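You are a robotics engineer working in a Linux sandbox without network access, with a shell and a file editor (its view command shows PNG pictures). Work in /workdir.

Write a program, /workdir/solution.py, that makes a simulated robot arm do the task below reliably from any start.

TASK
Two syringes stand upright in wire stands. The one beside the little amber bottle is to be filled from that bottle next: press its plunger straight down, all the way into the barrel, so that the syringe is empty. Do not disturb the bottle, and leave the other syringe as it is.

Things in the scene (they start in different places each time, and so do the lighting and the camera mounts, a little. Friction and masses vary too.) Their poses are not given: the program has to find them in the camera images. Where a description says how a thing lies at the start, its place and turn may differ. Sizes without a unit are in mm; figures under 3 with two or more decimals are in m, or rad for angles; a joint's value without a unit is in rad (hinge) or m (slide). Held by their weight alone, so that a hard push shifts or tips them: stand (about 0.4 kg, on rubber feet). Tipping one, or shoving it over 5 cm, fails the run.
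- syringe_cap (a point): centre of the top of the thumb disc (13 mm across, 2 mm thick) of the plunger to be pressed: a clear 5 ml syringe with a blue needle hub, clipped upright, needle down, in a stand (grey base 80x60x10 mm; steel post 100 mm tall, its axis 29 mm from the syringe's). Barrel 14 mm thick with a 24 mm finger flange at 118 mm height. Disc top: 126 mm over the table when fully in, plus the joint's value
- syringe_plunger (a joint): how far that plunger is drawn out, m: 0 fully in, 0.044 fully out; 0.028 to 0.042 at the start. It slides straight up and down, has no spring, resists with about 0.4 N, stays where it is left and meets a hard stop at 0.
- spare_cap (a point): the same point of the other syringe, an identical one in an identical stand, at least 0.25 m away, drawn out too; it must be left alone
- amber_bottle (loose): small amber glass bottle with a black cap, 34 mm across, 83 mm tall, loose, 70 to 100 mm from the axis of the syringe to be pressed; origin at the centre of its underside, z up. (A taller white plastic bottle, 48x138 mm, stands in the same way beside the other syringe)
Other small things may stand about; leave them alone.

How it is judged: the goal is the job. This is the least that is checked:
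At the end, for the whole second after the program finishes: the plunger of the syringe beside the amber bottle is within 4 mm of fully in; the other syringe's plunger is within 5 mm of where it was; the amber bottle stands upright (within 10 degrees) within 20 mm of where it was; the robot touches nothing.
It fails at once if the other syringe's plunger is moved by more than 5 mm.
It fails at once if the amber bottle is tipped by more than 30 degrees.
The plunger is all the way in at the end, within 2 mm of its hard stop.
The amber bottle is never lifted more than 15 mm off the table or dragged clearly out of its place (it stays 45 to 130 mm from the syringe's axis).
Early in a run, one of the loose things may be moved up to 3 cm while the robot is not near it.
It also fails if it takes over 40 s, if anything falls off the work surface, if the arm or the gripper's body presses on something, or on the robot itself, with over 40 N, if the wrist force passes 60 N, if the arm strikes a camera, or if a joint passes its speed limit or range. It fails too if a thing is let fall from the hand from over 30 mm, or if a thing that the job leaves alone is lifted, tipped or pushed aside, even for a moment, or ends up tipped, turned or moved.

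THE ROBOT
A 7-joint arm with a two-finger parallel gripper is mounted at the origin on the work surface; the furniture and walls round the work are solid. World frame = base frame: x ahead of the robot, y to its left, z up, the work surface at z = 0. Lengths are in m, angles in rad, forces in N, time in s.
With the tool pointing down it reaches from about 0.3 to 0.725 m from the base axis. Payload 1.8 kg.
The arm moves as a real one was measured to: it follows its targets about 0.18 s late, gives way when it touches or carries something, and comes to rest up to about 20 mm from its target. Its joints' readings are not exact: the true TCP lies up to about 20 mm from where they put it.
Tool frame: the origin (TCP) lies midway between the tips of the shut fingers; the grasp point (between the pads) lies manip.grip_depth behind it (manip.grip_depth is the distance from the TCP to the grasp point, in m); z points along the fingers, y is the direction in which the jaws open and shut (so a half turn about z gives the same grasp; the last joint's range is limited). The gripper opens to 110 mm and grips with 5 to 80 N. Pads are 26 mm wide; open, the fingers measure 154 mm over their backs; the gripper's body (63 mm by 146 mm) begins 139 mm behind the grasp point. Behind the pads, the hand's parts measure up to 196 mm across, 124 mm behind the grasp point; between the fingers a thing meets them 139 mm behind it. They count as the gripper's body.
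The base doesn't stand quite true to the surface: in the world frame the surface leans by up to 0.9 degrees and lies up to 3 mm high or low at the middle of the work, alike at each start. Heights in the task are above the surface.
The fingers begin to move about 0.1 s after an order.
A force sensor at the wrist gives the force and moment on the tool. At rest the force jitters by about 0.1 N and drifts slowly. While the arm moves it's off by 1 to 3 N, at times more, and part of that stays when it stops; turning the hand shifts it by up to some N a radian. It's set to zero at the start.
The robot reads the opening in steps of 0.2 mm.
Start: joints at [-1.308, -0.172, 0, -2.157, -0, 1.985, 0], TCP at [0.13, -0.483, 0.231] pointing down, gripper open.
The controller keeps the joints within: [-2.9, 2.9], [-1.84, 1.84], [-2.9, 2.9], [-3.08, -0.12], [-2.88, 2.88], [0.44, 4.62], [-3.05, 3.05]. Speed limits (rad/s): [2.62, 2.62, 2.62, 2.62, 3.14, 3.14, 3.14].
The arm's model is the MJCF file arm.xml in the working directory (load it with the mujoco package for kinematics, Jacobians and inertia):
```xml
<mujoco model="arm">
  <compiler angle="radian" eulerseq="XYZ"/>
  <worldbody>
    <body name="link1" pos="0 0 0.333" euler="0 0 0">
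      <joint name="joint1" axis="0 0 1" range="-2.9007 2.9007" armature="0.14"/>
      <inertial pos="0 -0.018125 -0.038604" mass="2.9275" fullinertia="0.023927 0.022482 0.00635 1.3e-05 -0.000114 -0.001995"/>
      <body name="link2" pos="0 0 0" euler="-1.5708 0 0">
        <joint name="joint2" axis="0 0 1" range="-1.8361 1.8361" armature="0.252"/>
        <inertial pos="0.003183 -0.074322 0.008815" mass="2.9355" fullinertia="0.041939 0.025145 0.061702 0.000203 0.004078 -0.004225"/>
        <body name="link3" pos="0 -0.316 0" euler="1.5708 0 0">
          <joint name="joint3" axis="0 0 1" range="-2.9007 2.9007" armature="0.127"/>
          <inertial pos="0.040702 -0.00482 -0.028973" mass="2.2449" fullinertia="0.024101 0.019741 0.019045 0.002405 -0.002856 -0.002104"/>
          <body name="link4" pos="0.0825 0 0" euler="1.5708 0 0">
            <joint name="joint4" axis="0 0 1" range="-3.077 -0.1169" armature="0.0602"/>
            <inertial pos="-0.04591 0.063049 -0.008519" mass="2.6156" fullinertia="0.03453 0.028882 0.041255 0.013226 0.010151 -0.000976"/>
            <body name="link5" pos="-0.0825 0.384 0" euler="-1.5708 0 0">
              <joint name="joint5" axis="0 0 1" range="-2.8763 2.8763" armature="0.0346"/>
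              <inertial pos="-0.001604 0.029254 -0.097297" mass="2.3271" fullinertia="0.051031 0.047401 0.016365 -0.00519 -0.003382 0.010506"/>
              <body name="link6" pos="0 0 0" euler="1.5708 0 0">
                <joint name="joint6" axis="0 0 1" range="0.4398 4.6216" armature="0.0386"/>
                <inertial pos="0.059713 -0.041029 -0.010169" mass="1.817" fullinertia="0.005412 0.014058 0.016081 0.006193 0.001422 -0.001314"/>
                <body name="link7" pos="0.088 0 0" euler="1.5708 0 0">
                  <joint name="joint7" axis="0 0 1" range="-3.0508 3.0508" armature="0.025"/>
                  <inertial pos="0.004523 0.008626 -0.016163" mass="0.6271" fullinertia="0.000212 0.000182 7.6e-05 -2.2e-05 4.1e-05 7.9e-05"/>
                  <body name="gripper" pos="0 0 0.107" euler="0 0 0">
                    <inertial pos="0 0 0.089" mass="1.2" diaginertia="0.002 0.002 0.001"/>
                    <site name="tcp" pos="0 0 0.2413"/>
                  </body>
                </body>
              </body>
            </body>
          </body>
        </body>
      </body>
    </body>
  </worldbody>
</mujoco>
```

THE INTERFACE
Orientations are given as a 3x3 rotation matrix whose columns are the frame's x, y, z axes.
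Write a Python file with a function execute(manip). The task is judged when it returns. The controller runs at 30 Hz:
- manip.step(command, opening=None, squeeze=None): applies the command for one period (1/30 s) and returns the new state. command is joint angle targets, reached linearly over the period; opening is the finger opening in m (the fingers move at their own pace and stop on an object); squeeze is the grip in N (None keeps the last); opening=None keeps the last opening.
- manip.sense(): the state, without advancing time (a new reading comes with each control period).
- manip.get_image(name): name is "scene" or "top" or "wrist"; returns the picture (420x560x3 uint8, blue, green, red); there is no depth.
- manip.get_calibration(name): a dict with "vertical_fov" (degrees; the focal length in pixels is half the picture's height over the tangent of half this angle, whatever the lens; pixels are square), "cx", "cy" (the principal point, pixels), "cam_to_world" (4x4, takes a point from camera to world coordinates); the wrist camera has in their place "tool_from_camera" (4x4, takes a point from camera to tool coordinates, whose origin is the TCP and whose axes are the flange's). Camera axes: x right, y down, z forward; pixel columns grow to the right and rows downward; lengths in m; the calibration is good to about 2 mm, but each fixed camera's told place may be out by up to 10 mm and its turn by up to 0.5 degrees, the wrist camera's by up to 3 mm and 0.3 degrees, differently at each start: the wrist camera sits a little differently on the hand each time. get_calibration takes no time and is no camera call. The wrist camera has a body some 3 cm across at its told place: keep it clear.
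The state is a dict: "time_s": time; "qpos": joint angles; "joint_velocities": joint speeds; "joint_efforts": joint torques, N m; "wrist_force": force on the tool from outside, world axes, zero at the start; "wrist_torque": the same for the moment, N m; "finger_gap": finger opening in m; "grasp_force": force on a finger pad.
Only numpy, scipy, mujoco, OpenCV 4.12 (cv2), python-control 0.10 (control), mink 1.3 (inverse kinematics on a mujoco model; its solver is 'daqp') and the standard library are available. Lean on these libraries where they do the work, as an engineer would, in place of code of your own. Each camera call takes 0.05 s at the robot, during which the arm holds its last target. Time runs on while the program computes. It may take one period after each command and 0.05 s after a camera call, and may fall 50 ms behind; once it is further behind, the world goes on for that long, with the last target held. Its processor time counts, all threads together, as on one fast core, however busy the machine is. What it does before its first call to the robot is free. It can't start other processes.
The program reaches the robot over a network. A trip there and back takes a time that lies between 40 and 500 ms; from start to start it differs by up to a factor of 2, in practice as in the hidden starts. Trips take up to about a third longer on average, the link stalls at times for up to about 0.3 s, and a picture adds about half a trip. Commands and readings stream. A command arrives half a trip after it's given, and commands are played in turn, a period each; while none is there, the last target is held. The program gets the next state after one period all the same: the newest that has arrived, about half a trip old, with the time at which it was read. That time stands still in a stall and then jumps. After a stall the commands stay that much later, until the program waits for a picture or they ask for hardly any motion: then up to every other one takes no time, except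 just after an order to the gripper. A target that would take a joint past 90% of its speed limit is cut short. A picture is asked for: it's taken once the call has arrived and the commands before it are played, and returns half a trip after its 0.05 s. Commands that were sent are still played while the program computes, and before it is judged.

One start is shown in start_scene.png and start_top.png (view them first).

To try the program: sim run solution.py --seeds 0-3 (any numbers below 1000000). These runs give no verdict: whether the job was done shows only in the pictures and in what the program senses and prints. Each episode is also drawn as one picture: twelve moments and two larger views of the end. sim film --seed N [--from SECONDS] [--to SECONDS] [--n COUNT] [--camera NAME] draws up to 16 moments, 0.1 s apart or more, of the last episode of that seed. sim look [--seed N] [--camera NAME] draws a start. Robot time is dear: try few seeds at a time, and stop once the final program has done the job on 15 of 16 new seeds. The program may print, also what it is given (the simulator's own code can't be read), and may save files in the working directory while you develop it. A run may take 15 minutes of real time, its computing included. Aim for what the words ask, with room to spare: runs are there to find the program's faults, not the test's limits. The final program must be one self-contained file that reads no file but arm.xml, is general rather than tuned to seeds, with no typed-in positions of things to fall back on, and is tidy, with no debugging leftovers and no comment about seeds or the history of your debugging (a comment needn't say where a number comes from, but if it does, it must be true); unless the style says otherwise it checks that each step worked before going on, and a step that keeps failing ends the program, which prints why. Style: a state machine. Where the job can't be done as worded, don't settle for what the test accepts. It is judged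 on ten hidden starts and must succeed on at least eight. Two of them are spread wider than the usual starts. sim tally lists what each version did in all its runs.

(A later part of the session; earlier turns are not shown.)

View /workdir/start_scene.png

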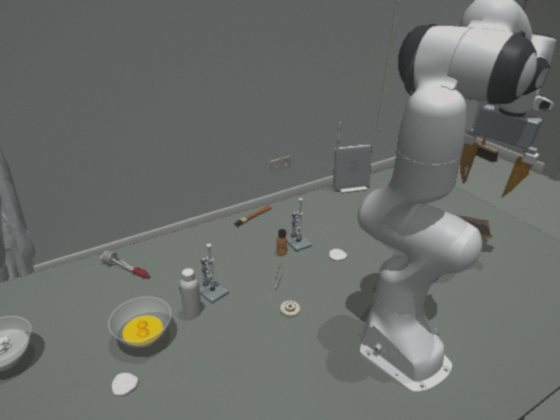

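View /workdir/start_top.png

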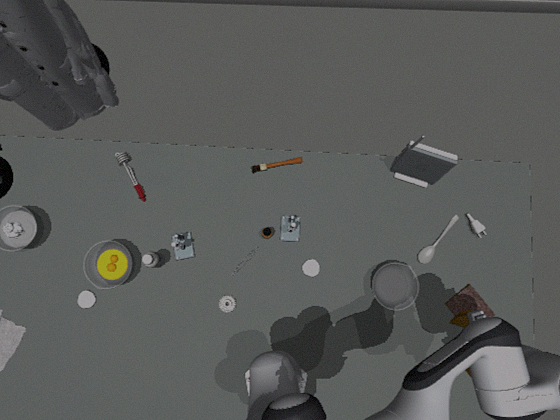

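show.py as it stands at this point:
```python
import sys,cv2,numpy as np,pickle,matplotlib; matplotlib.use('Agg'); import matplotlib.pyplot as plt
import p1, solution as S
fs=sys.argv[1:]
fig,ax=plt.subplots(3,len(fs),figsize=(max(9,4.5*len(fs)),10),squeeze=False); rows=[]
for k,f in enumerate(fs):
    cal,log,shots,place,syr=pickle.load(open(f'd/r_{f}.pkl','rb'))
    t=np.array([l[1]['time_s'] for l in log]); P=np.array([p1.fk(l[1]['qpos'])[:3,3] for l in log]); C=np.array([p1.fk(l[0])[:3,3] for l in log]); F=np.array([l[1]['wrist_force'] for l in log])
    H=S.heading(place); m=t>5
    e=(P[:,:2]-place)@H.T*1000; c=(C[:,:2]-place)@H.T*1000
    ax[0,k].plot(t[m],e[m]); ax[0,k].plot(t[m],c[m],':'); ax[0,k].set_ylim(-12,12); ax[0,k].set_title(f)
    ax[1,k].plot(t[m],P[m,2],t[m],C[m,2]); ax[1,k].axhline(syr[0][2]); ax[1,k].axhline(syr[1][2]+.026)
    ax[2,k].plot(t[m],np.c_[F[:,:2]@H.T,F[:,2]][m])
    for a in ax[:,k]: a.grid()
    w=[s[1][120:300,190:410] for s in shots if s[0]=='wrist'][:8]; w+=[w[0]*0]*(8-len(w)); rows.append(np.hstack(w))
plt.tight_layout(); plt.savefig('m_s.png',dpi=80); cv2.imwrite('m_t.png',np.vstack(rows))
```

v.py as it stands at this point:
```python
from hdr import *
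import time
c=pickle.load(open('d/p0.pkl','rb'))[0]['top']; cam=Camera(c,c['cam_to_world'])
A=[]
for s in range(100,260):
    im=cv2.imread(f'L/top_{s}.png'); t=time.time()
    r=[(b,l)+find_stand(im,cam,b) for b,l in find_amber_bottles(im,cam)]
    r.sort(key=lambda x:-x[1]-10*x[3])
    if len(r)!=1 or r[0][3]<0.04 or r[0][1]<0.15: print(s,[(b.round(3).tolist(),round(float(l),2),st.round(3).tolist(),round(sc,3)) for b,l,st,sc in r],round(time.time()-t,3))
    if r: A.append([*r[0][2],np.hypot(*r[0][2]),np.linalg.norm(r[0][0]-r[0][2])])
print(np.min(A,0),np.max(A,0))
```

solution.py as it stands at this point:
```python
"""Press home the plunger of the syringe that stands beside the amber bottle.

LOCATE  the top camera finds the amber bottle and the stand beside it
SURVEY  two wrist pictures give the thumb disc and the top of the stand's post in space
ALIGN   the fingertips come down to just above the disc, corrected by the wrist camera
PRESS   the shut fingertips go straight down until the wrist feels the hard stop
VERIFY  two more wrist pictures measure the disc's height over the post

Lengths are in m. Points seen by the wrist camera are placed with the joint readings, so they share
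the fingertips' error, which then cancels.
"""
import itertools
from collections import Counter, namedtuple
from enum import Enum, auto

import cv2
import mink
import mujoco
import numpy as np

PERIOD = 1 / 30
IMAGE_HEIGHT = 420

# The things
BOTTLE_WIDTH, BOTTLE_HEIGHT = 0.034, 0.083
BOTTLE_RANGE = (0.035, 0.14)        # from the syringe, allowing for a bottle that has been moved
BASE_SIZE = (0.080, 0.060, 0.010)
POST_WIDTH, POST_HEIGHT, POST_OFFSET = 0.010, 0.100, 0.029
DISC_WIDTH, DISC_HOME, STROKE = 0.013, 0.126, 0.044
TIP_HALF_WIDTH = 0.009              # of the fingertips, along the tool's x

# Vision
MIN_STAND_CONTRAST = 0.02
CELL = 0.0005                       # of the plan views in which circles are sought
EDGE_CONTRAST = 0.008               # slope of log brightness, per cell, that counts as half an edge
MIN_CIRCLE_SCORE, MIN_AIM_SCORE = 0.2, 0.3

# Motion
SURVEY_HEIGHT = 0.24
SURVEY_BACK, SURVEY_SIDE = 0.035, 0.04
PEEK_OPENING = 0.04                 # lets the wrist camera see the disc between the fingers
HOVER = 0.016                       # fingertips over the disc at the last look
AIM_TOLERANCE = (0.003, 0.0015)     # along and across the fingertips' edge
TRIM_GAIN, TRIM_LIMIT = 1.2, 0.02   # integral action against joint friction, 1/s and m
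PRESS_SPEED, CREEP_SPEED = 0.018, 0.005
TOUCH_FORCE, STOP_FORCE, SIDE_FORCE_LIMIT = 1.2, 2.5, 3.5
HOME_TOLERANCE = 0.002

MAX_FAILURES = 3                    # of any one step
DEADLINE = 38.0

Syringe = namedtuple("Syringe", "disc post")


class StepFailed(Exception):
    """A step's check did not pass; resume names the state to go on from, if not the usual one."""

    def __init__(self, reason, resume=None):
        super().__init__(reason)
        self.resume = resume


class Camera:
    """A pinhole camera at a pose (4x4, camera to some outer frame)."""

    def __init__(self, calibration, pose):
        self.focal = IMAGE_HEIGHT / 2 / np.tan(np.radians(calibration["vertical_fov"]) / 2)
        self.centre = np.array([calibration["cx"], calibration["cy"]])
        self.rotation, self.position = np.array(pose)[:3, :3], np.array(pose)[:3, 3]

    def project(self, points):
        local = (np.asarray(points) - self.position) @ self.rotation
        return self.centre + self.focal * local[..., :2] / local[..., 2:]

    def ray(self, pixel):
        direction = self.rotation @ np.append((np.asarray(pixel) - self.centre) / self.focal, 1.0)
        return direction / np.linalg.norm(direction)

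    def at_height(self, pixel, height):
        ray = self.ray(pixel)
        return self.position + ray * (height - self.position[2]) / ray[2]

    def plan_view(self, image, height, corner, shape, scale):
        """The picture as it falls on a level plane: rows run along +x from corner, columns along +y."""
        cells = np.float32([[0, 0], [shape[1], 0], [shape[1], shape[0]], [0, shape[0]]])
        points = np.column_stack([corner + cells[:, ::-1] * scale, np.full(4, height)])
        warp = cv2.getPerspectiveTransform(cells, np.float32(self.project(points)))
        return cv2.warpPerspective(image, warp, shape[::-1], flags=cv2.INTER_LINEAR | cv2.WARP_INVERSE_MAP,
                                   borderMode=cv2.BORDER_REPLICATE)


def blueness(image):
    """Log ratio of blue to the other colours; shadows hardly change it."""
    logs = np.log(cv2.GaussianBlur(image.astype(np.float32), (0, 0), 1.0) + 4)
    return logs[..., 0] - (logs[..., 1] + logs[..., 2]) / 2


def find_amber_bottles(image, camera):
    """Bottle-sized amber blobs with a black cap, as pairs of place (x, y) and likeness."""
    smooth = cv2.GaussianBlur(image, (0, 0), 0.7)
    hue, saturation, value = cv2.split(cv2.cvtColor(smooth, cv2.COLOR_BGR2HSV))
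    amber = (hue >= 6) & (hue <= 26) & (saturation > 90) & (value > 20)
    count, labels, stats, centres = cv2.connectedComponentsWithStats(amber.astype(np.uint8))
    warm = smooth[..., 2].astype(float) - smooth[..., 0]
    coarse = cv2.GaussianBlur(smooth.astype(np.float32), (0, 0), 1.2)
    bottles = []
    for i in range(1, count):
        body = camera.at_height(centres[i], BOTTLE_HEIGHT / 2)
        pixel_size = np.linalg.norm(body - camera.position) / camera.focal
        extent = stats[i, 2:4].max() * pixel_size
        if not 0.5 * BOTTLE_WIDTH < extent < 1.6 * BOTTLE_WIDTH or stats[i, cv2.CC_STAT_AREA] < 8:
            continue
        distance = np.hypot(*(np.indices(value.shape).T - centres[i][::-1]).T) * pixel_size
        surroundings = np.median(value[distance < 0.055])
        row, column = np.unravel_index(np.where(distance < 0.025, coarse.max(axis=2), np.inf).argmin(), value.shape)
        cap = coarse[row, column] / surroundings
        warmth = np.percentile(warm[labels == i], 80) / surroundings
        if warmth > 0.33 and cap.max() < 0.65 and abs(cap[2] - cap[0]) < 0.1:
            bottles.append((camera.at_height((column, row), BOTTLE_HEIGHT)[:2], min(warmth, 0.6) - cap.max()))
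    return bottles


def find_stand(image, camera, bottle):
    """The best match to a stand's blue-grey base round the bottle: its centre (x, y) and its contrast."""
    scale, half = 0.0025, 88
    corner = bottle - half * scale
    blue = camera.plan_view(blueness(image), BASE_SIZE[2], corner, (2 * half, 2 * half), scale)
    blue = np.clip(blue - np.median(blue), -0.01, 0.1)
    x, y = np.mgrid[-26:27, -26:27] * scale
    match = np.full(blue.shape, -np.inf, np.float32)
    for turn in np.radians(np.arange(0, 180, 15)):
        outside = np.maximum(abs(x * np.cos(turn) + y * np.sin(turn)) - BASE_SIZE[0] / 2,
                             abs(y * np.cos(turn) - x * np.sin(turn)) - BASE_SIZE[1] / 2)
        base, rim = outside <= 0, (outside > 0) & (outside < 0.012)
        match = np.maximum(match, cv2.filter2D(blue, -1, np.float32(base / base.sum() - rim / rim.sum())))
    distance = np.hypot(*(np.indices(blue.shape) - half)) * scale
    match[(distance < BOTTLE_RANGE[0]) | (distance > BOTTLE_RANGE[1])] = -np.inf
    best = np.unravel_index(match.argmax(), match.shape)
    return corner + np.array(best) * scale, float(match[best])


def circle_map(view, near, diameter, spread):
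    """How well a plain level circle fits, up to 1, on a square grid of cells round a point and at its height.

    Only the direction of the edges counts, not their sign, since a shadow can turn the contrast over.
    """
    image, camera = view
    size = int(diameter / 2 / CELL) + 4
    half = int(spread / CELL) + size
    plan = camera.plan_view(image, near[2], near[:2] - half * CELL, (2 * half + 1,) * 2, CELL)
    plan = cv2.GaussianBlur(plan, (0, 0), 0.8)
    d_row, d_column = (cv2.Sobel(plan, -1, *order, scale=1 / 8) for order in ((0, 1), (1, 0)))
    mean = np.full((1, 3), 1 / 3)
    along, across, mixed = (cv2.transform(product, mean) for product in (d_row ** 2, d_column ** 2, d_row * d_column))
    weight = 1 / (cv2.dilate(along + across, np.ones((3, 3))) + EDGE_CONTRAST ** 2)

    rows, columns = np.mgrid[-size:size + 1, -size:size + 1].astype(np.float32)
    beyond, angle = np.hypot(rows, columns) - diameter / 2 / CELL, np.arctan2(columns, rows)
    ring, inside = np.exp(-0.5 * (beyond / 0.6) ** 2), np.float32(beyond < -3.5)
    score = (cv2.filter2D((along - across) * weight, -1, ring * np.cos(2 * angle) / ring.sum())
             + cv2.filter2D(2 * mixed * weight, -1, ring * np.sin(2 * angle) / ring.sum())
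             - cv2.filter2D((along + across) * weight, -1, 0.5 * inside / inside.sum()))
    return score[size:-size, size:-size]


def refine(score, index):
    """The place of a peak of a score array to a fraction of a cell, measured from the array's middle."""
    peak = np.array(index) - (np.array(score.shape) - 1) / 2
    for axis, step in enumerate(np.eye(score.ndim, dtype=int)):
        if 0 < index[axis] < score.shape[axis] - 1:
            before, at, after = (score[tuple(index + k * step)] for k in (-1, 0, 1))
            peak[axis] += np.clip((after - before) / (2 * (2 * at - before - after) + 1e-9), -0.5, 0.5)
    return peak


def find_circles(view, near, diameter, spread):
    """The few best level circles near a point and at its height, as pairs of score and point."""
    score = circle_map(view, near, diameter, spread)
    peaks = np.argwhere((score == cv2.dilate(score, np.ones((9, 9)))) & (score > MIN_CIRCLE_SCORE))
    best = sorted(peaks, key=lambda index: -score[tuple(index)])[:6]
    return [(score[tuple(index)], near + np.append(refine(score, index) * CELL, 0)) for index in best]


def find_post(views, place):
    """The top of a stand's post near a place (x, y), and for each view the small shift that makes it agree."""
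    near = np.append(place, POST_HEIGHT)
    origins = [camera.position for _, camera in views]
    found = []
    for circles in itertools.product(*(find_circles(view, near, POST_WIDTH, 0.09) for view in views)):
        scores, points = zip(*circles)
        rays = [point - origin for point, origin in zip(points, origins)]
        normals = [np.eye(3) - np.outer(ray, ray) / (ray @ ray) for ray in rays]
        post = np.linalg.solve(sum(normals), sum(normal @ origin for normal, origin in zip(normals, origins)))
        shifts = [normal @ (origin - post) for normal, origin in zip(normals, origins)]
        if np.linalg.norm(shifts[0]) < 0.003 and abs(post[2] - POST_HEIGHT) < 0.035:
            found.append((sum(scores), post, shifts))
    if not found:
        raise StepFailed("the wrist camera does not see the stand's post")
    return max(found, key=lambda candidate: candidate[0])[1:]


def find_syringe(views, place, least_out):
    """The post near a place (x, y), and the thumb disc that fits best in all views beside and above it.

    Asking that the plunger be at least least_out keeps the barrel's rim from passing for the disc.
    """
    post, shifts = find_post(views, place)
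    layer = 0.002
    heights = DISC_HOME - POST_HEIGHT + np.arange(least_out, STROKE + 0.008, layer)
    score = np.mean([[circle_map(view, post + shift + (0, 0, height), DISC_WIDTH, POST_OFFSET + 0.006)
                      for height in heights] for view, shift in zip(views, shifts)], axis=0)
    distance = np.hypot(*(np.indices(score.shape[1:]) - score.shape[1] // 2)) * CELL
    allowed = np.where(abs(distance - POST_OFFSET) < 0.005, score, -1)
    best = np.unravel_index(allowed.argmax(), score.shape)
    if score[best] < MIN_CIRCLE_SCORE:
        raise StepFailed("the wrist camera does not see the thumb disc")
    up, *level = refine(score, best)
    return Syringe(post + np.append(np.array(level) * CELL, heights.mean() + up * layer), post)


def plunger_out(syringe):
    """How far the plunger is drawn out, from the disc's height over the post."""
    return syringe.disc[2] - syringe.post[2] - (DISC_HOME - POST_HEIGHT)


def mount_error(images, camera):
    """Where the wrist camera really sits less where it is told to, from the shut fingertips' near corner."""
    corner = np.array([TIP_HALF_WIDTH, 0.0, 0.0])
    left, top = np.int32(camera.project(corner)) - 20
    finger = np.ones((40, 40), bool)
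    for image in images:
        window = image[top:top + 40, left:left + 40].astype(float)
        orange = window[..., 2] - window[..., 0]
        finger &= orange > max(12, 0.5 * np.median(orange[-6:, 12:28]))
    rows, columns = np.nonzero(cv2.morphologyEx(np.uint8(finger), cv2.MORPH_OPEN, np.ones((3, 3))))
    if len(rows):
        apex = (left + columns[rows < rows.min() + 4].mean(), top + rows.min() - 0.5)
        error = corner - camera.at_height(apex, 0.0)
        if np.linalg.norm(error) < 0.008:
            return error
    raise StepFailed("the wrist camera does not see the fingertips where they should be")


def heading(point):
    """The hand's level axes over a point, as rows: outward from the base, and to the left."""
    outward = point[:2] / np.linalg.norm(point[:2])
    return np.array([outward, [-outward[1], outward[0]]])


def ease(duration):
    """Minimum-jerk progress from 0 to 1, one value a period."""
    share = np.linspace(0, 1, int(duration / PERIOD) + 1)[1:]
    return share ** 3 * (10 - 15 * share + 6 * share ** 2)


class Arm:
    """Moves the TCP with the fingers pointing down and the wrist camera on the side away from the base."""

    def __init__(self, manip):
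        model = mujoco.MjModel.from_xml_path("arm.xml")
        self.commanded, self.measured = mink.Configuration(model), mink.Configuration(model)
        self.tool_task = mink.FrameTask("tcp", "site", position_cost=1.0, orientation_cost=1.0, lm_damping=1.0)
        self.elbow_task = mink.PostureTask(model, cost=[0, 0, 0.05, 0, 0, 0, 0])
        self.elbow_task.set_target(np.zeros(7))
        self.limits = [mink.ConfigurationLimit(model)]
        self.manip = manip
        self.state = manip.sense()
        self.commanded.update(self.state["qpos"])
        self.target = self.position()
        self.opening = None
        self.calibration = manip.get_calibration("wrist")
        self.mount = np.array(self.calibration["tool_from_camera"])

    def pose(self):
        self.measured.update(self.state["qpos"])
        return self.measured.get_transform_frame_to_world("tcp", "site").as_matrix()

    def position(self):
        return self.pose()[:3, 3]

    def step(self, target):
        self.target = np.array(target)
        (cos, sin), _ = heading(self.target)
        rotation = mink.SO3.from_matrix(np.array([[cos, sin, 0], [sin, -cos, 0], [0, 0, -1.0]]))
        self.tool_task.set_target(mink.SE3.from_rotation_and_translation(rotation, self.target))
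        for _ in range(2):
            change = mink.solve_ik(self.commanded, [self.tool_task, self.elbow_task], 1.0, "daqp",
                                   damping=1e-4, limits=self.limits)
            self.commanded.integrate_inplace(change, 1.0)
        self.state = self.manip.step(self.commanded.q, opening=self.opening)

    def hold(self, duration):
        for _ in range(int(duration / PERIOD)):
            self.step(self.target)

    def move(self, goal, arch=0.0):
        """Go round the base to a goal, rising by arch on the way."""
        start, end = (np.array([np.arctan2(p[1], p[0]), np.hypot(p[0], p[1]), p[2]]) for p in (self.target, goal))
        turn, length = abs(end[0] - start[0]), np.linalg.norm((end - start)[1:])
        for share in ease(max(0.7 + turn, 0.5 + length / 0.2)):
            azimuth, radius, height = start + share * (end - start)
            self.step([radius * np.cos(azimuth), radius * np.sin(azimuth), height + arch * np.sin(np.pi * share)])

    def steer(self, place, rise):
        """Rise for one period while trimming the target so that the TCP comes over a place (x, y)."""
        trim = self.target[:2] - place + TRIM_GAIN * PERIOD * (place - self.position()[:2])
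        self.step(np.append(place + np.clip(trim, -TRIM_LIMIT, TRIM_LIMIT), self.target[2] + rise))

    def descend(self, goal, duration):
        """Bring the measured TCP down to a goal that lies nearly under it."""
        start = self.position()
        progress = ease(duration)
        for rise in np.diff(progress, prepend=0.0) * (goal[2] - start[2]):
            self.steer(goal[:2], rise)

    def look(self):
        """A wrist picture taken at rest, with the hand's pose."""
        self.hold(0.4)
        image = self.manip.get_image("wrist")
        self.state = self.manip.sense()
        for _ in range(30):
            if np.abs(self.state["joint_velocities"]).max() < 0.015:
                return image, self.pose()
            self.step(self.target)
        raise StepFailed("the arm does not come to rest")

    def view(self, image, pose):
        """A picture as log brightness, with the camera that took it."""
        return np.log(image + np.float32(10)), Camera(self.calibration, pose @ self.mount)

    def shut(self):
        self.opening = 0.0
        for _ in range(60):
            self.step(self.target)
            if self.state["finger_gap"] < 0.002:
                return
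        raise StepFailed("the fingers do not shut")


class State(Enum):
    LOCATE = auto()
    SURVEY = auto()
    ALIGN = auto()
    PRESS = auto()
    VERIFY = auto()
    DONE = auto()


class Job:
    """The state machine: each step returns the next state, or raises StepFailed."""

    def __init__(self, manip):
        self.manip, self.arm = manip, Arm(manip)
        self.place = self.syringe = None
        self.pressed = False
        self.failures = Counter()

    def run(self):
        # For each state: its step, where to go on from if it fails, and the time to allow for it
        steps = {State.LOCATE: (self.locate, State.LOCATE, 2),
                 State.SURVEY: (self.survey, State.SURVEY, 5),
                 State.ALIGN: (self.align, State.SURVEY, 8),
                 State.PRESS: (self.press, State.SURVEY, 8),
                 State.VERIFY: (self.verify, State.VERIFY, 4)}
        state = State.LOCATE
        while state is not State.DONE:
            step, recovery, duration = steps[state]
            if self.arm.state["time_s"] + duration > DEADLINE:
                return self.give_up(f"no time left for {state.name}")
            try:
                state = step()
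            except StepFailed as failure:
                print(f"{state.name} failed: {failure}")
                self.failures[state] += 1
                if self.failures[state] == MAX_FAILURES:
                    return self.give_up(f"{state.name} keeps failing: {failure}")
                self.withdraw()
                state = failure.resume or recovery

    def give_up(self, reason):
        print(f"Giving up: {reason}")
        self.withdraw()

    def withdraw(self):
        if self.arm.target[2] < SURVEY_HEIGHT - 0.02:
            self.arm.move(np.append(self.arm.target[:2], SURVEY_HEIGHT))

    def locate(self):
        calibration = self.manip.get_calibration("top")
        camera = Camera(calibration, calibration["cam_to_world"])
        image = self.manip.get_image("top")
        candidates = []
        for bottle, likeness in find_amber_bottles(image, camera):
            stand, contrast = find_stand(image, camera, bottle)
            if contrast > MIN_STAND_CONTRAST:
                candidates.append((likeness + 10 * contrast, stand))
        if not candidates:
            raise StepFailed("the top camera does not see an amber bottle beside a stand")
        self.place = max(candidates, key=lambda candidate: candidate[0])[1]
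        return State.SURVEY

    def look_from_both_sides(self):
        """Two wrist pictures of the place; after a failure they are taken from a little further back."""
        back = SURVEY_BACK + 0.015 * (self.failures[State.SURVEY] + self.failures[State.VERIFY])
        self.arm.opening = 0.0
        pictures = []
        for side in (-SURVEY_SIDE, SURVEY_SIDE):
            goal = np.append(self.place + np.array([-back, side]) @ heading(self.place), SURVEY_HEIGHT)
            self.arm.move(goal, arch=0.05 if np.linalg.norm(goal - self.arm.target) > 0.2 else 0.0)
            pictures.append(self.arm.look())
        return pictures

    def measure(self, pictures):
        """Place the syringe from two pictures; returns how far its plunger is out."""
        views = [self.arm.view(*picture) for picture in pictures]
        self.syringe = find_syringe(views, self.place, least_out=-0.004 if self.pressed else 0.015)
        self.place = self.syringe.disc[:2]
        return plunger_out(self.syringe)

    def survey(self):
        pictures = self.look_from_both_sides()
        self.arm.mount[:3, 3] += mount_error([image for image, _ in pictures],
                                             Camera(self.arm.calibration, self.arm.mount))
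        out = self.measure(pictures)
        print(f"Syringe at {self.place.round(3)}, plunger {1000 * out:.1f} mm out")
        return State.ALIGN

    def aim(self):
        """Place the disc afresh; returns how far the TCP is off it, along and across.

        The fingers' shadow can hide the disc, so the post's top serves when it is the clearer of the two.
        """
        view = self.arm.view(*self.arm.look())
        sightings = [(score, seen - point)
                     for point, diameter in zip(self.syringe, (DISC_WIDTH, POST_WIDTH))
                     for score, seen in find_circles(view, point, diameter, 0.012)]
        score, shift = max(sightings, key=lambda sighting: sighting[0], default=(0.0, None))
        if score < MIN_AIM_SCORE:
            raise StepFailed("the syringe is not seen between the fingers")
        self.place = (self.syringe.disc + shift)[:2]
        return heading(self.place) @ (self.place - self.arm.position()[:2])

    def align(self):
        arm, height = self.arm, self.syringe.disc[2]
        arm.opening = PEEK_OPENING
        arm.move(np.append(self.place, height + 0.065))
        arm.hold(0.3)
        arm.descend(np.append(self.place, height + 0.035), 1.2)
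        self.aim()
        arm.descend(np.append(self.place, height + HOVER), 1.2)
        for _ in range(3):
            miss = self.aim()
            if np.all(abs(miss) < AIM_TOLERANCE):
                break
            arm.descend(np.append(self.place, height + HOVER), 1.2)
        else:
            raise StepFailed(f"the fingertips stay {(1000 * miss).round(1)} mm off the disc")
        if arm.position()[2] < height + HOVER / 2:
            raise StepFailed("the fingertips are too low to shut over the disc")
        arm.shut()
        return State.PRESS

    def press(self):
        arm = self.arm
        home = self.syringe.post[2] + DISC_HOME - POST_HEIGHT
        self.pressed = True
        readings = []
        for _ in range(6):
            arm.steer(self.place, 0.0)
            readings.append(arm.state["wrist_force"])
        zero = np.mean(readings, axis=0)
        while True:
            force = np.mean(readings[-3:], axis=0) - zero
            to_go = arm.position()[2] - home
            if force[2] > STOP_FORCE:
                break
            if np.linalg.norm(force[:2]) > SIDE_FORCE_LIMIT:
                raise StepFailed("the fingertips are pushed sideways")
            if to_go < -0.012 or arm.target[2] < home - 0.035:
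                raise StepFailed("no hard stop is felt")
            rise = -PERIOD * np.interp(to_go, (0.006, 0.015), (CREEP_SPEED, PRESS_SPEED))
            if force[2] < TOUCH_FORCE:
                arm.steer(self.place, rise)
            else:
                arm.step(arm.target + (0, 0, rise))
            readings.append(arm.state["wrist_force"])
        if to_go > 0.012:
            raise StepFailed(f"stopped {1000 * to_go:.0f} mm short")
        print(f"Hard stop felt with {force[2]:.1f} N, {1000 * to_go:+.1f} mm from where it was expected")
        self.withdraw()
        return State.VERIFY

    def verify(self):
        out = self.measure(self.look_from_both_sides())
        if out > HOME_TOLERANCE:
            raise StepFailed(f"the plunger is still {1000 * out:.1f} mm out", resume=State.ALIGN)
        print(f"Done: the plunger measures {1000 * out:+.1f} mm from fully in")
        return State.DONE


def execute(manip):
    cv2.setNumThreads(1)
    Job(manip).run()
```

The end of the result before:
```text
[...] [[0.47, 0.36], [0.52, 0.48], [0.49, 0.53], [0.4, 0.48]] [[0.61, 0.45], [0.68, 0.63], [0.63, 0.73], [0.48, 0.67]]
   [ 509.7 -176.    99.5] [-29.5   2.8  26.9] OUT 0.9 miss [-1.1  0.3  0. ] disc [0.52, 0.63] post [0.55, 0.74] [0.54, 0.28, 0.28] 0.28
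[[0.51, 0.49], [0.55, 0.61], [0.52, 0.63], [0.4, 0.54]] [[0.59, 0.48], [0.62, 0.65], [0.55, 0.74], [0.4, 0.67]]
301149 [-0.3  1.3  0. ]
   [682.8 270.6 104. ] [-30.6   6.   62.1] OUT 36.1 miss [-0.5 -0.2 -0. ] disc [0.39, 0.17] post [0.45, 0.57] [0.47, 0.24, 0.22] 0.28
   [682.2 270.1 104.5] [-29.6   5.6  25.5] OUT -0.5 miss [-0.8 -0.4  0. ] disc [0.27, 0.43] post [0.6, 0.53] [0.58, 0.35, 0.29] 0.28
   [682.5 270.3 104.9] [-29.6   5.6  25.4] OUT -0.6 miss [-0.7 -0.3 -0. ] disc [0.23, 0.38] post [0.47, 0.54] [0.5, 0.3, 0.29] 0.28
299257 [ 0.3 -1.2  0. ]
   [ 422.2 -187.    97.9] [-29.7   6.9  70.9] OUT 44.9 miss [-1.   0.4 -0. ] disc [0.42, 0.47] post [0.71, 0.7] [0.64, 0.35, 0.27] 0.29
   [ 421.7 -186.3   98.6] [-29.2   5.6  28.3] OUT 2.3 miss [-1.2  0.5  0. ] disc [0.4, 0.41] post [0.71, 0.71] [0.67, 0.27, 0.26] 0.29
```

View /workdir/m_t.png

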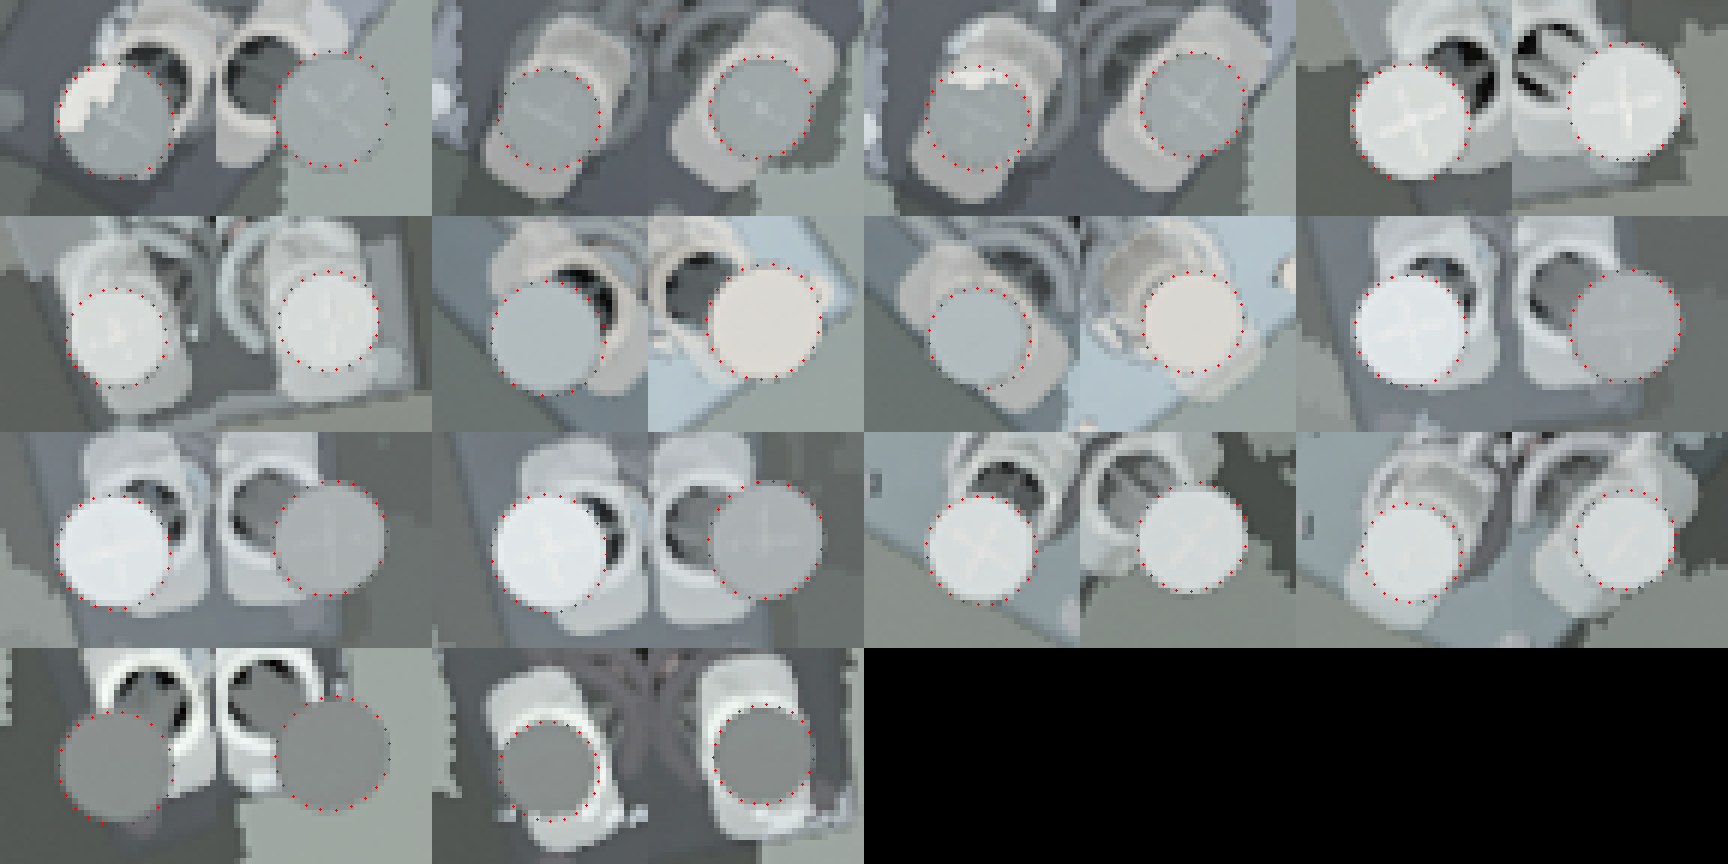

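```bash
cd /workdir; python - <<'E'
s=open('solution.py').read()
def rep(a,b):
    global s
    assert s.count(a)==1,a
    s=s.replace(a,b)
rep("- diameter / 2 / CELL, np.arctan2","- (diameter / 2 - RIM_INSET) / CELL, np.arctan2")
rep("    beyond, angle = np.hypot(rows, columns) - (diameter / 2 - RIM_INSET) / CELL, np.arctan2(columns, rows)\n","    beyond = np.hypot(rows, columns) - (diameter / 2 - RIM_INSET) / CELL\n    angle = np.arctan2(columns, rows)\n")
rep("EDGE_CONTRAST = 0.008","RIM_INSET = 0.0002                  # a circle's edge shows this far inside its true radius\nEDGE_CONTRAST = 0.008")
rep("0.035, 0.04\n","0.035, 0.05\n")
rep("HOME_TOLERANCE = 0.002\n","HOME_TOLERANCE = 0.003              # for the camera's check; the hard stop itself is found by feel\n")
rep("TOUCH_FORCE, STOP_FORCE, SIDE_FORCE_LIMIT = 1.2, 2.5, 3.5","TOUCH_FORCE, STOP_FORCE = 1.2, 2.5  # N\nFORCE_LIMIT, SIDE_FORCE_LIMIT = 12.0, 3.5")
rep("(saturation > 90)","(saturation > 75)")
rep('''        candidates = []
        for bottle, likeness in find_amber_bottles(image, camera):
''','''        hand = camera.at_height(camera.project(self.arm.position()), BOTTLE_HEIGHT)[:2]
        candidates = []
        for bottle, likeness in find_amber_bottles(image, camera):
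            if np.linalg.norm(bottle - hand) < 0.15:  # the fingers are amber too
                continue
''')
a=s.index('    def press(self)'); b=s.index('    def verify(self)')
s=s[:a]+'''    def press(self):
        arm = self.arm
        home = self.syringe.post[2] + DISC_HOME - POST_HEIGHT
        self.pressed = True
        forces, heights = [], []

        def record():
            forces.append(arm.state["wrist_force"])
            heights.append(arm.position()[2])

        for _ in range(6):
            arm.steer(self.place, 0.0)
            record()
        zero = np.mean(forces, axis=0)
        while True:
            force = np.mean(forces[-3:], axis=0) - zero
            to_go = heights[-1] - home
            if force[2] > STOP_FORCE and heights[-6] - heights[-1] < 0.0004:
                break
            if force[2] > FORCE_LIMIT or np.linalg.norm(force[:2]) > SIDE_FORCE_LIMIT:
                raise StepFailed(f"unexpected force of {force.round(1)} N")
            if to_go < -0.012 or arm.target[2] < home - 0.035:
                raise StepFailed("no hard stop is felt")
            rise = -PERIOD * np.interp(to_go, (0.007, 0.016), (CREEP_SPEED, PRESS_SPEED))
            if force[2] < TOUCH_FORCE:
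                arm.steer(self.place, rise)
            else:  # under load, trimming would push the stand sideways
                arm.step(arm.target + (0, 0, rise))
            record()
        if to_go > 0.012:
            raise StepFailed(f"stopped {1000 * to_go:.0f} mm short")
        print(f"Hard stop felt with {force[2]:.1f} N, {1000 * to_go:+.1f} mm from where it was expected")
        self.withdraw()
        return State.VERIFY

'''+s[b:]
open('solution.py','w').write(s)
E
python ev2.py 301149 299257 311901 291680 313868 328616 | cut -c1-200
(for s in $(seq 260 379); do f=$(sim look --seed $s --camera top | awk '{print $2}'); mv $f L/top_$s.png; done)
cat > v.py <<'E'
from solution import *
import pickle
c=pickle.load(open('d/p0.pkl','rb'))[0]['top']; cam=Camera(c,c['cam_to_world'])
hand=cam.at_height(cam.project([.13,-.483,.231]),.083)[:2]
A=[]
for s in range(100,380):
    im=cv2.imread(f'L/top_{s}.png')
    r=[(b,l)+find_stand(im,cam,b) for b,l in find_amber_bottles(im,cam) if np.linalg.norm(b-hand)>.15]
    r.sort(key=lambda x:-x[1]-10*x[3])
    if len(r)!=1 or r[0][3]<0.035 or r[0][1]<0.15: print(s,[(b.round(3).tolist(),round(float(l),2),st.round(3).tolist(),round(sc,3)) for b,l,st,sc in r])
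    if r: A.append([*r[0][2],np.hypot(*r[0][2]),np.linalg.norm(r[0][0]-r[0][2])])
print(np.min(A,0),np.max(A,0))
E
python v.py
```

```text
301149 [-0.3  1.3  0. ]
   [682.8 270.6 104. ] [-30.6   6.1  62.2] OUT 36.2 miss [-0.5 -0.2 -0. ] disc [0.36, 0.27] post [0.54, 0.68] [0.54, 0.24, 0.24] 0.29
   [682.2 270.1 104.5] [-29.5   5.7  25.1] OUT -0.9 miss [-0.8 -0.4  0. ] disc [0.22, 0.39] post [0.71, 0.65] [0.66, 0.39, 0.27] 0.28
   [682.5 270.3 105. ] [-29.6   5.6  25.3] OUT -0.7 miss [-0.7 -0.3 -0. ] disc [0.2, 0.34] post [0.56, 0.66] [0.58, 0.34, 0.3] 0.29
299257 [ 0.3 -1.2  0. ]
   [ 422.2 -187.    97.9] [-29.5   7.   71.4] OUT 45.4 miss [-1.   0.4 -0. ] disc [0.48, 0.48] post [0.76, 0.71] [0.71, 0.35, 0.28] 0.29
   [ 421.7 -186.3   98.7] [-29.3   5.6  27.4] OUT 1.4 miss [-1.2  0.5  0. ] disc [0.51, 0.5] post [0.76, 0.73] [0.73, 0.3, 0.28] 0.29
311901 [-1.4 -2.6  0. ]
   [ 611.8 -318.2  101.9] [-28.9  -4.6  58.4] OUT 32.4 miss [-0.7  0.4 -0. ] disc [0.44, 0.53] post [0.74, 0.82] [0.72, 0.27, 0.24] 0.29
   [ 611.1 -318.3  101.2] [-28.9  -5.8  27.2] OUT 1.2 miss [-0.9  0.4  0. ] disc [0.4, 0.51] post [0.73, 0.65] [0.73, 0.27, 0.27] 0.3
291680 [-2.  -1.4  0. ]
   [ 659.1 -180.6   95.4] [-30.2   4.5  60.4] OUT 34.4 miss [-0.3  0.1 -0. ] disc [0.57, 0.46] post [0.71, 0.65] [0.7, 0.39, 0.29] 0.31
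   [ 658.8 -179.3  101.5] [-29.7   4.3  58.7] OUT 32.7 miss [-0.8  0.2 -0. ] disc [0.55, 0.49] post [0.71, 0.65] [0.68, 0.42, 0.29] 0.29
   [ 658.9 -179.3  101.9] [-29.7   4.3  58.5] OUT 32.5 miss [-0.9  0.2 -0.1] disc [0.54, 0.47] post [0.63, 0.63] [0.62, 0.37, 0.25] 0.3
313868 [ 0.3 -1.8  0. ]
   [547.6 134.7 101.5] [-29.1  10.4  56.3] OUT 30.3 miss [-0.8 -0.3  0. ] disc [0.56, 0.6] post [0.69, 0.73] [0.62, 0.4, 0.35] 0.3
   [547.1 134.9 101. ] [-28.5   9.6  25.9] OUT -0.1 miss [-1.  -0.3  0.1] disc [0.52, 0.54] post [0.66, 0.73] [0.65, 0.33, 0.28] 0.3
328616 [-1.4 -1.1  0. ]
   [ 509.9 -176.4  100. ] [-29.7   4.   67. ] OUT 41.0 miss [-1.   0.3  0. ] disc [0.49, 0.53] post [0.68, 0.66] [0.67, 0.24, 0.21] 0.3
   [ 509.7 -176.    99.5] [-29.5   2.9  26.5] OUT 0.5 miss [-1.1  0.3  0. ] disc [0.58, 0.6] post [0.61, 0.69] [0.6, 0.3, 0.27] 0.3
136 [([0.534, 0.248], 0.44, [0.516, 0.17], 0.045), ([0.333, 0.447], 0.11, [0.298, 0.582], 0.007)]
158 [([0.539, 0.006], 0.14, [0.511, -0.076], 0.059)]
171 [([0.346, 0.365], 0.38, [0.351, 0.288], 0.049), ([0.324, 0.435], -0.05, [0.349, 0.297], 0.035)]
190 [([0.436, 0.258], -0.07, [0.441, 0.181], 0.054)]
236 [([0.453, -0.17], 0.42, [0.433, -0.247], 0.063), ([0.306, 0.426], 0.18, [0.241, 0.358], 0.006), ([0.351, 0.447], 0.06, [0.344, 0.567], 0.007)]
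261 [([0.45, 0.222], 0.07, [0.423, 0.134], 0.038), ([0.336, 0.444], 0.0, [0.266, 0.379], 0.006)]
272 [([0.639, 0.311], 0.35, [0.624, 0.229], 0.034)]
274 [([0.542, 0.294], -0.15, [0.562, 0.219], 0.043)]
305 [([0.563, -0.016], 0.43, [0.583, -0.096], 0.059), ([0.331, 0.462], 0.14, [0.263, 0.584], 0.007), ([0.361, 0.474], 0.05, [0.336, 0.611], 0.007)]
318 [([0.42, 0.334], 0.08, [0.41, 0.252], 0.033)]
320 [([0.411, -0.153], 0.41, [0.414, -0.233], 0.059), ([0.28, 0.462], -0.04, [0.23, 0.592], 0.024)]
322 [([0.583, -0.066], 0.15, [0.598, -0.153], 0.064), ([0.333, 0.435], -0.05, [0.308, 0.357], 0.011)]
329 [([0.312, -0.166], 0.1, [0.354, -0.244], 0.066)]
340 [([0.418, 0.262], 0.13, [0.43, 0.174], 0.039)]
351 [([0.459, 0.31], 0.13, [0.449, 0.22], 0.054)]
373 [([0.611, 0.019], 0.0, [0.621, -0.063], 0.05)]
376 [([0.543, 0.352], 0.15, [0.541, 0.265], 0.067)]
[ 0.32244793 -0.35367924  0.39345929  0.06791539] [0.66864456 0.35389435 0.72720223 0.10049876]
```

```bash
cd /workdir; sed -i 's/warmth > 0.33 and cap.max() < 0.65/warmth > 0.29 and cap.max() < 0.72/' solution.py; python v.py | awk 'length($0)>75'; cat solution.py rec.py > dev.py; sim run dev.py --seeds 106,252,274,109,146 | tee out.txt; python show.py $(grep -o 'r_[0-9]*' out.txt | cut -c3-); cp m_t.png m_u.png; python ev2.py $(grep -o 'r_[0-9]*' out.txt | cut -c3-)
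```

View /workdir/m_u.png

View /workdir/m_s.png

```text
136 [([0.534, 0.248], 0.44, [0.516, 0.17], 0.045), ([0.333, 0.447], 0.11, [0.298, 0.582], 0.007)]
171 [([0.346, 0.365], 0.38, [0.351, 0.288], 0.049), ([0.324, 0.435], -0.05, [0.349, 0.297], 0.035)]
236 [([0.453, -0.17], 0.42, [0.433, -0.247], 0.063), ([0.306, 0.426], 0.18, [0.241, 0.358], 0.006), ([0.351, 0.447], 0.06, [0.344, 0.567], 0.007)]
245 [([0.588, -0.103], 0.2, [0.621, -0.173], 0.05), ([0.379, 0.459], -0.05, [0.424, 0.326], 0.006)]
261 [([0.45, 0.222], 0.07, [0.423, 0.134], 0.038), ([0.336, 0.444], 0.0, [0.266, 0.379], 0.006)]
305 [([0.563, -0.016], 0.43, [0.583, -0.096], 0.059), ([0.331, 0.462], 0.14, [0.263, 0.584], 0.007), ([0.361, 0.474], 0.05, [0.336, 0.611], 0.007)]
320 [([0.411, -0.153], 0.41, [0.414, -0.233], 0.059), ([0.28, 0.462], -0.04, [0.23, 0.592], 0.024)]
322 [([0.583, -0.066], 0.15, [0.598, -0.153], 0.064), ([0.333, 0.435], -0.05, [0.308, 0.357], 0.011)]
[ 0.32244793 -0.35367924  0.39345929  0.06791539] [0.66864456 0.35389435 0.72720223 0.10049876]
seed 106: ran (19.84 s, 0.62 s of it while the program computed)
  peaks (forces smoothed over 0.04 s; joint_speed as a share of its limit): {'wrist_N': 3.77, 'joint_speed': 0.45}
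  printed:
      mount [-2.  -1.4  0. ]
    Syringe at [ 0.629 -0.176], plunger 33.3 mm out
      aim t 7.1 [-2.2  2.4] clear 39.1
      aim t 8.9 [-3.   1.2] clear 17.0
      aim t 10.7 [-1.9  0.3] clear 13.6
    Hard stop felt with 3.3 N, +6.1 mm from where it was expected
    Done: the plunger measures -0.8 mm from fully in
       d/r_291680.pkl
seed 252: ran (19.87 s, 0.64 s of it while the program computed)
  peaks (forces smoothed over 0.04 s; joint_speed as a share of its limit): {'wrist_N': 6.72, 'joint_speed': 0.51}
  printed:
      mount [-0.3  1.3  0. ]
    Syringe at [0.652 0.276], plunger 35.7 mm out
      aim t 7.7 [3.  1.7] clear 42.0
      aim t 9.4 [-0.3  1.3] clear 15.6
    Hard stop felt with 2.5 N, +1.1 mm from where it was expected
    Done: the plunger measures -4.0 mm from fully in
       d/r_301149.pkl
seed 274: ran (20.18 s, 0.68 s of it while the program computed)
  peaks (forces smoothed over 0.04 s; joint_speed as a share of its limit): {'wrist_N': 3.48, 'joint_speed': 0.51}
  printed:
      mount [-1.4 -1.5  0. ]
    Syringe at [0.566 0.221], plunger 42.8 mm out
      aim t 8.0 [-1.4  1.3] clear 38.3
      aim t 9.9 [-1.8  1. ] clear 17.1
    Hard stop felt with 3.1 N, +3.2 mm from where it was expected
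    Done: the plunger measures +0.1 mm from fully in
       d/r_330296.pkl
seed 109: ran (22.7 s, 0.68 s of it while the program computed)
  peaks (forces smoothed over 0.04 s; joint_speed as a share of its limit): {'wrist_N': 2.81, 'joint_speed': 0.33}
  printed:
      mount [-2.5 -4.3  0. ]
    Syringe at [ 0.356 -0.241], plunger 40.3 mm out
      aim t 7.1 [-4.2  0.8] clear 40.1
      aim t 9.0 [0.3 2. ] clear 16.2
      aim t 10.8 [0.1 2. ] clear 16.3
      aim t 12.7 [0.  0.2] clear 16.2
    Hard stop felt with 2.5 N, +4.8 mm from where it was expected
    Done: the plunger measures -0.3 mm from fully in
       d/r_305348.pkl
seed 146: ran (21.56 s, 0.63 s of it while the program computed)
  peaks (forces smoothed over 0.04 s; joint_speed as a share of its limit): {'wrist_N': 3.37, 'joint_speed': 0.53}
  printed:
      mount [-0.3 -4.   0. ]
    Syringe at [0.409 0.261], plunger 34.4 mm out
      aim t 7.9 [-3.7  3. ] clear 40.0
      aim t 9.7 [-0.3  1.8] clear 16.3
      aim t 11.4 [-0.2  0.2] clear 16.2
    Hard stop felt with 2.6 N, +2.7 mm from where it was expected
    Done: the plunger measures +2.1 mm from fully in
       d/r_324307.pkl
seed 106 drawn, picture: /workdir/pics/film_15_106.png
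seed 109 drawn, picture: /workdir/pics/film_15_109.png
seed 146 drawn, picture: /workdir/pics/film_15_146.png
seed 252 drawn, picture: /workdir/pics/film_15_252.png
seed 274 drawn, picture: /workdir/pics/film_15_274.png
5 run
291680 [-2.  -1.4  0. ]
   [ 659.  -180.4   97.4] [-30.    4.5  59.4] OUT 33.4 miss [-0.5  0.1 -0. ] disc [0.58, 0.53] post [0.74, 0.65] [0.76, 0.26, 0.25] 0.28
   [ 658.3 -179.6  100.9] [-29.4   3.4  25.2] OUT -0.8 miss [-1.1  0.3  0. ] disc [0.43, 0.38] post [0.78, 0.75] [0.72, 0.26, 0.25] 0.27
301149 [-0.3  1.3  0. ]
   [682.9 270.3 103.9] [-30.4   6.1  61.8] OUT 35.8 miss [-0.7 -0.3 -0. ] disc [0.37, 0.28] post [0.7, 0.46] [0.69, 0.28, 0.28] 0.26
   [682.1 270.3 106.9] [-29.5   5.2  22. ] OUT -4.0 miss [-1.  -0.5  0.1] disc [0.17, 0.31] post [0.55, 0.53] [0.55, 0.33, 0.25] 0.27
330296 [-1.4 -1.5  0. ]
   [593.1 233.8 101.1] [-27.6 -12.7  68.8] OUT 42.8 miss [-0.9 -0.4  0. ] disc [0.29, 0.69] post [0.77, 0.72] [0.69, 0.22, 0.21] 0.27
   [592.6 233.5 100.1] [-26.5 -13.3  26.1] OUT 0.1 miss [-1.2 -0.5  0. ] disc [0.61, 0.5] post [0.76, 0.74] [0.72, 0.26, 0.26] 0.28
305348 [-2.5 -4.3  0. ]
   [ 382.  -256.    98.3] [-26.1  15.   67.7] OUT 41.7 miss [-1.1  0.7  0. ] disc [0.58, 0.31] post [0.64, 0.71] [0.61, 0.31, 0.25] 0.28
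   [ 382.1 -255.7   98.2] [-26.4  13.8  25.7] OUT -0.3 miss [-1.3  0.7  0. ] disc [0.57, 0.43] post [0.5, 0.72] [0.48, 0.39, 0.24] 0.29
324307 [-0.3 -4.   0. ]
   [437.6 271.9 101.6] [-28.5 -11.5  60.3] OUT 34.3 miss [-0.9 -0.7  0. ] disc [0.36, 0.56] post [0.7, 0.62] [0.67, 0.45, 0.29] 0.28
   [437.1 271.9 100.2] [-27.4 -11.6  28.1] OUT 2.1 miss [-1.  -0.7  0. ] disc [0.34, 0.45] post [0.71, 0.61] [0.67, 0.26, 0.24] 0.28
```

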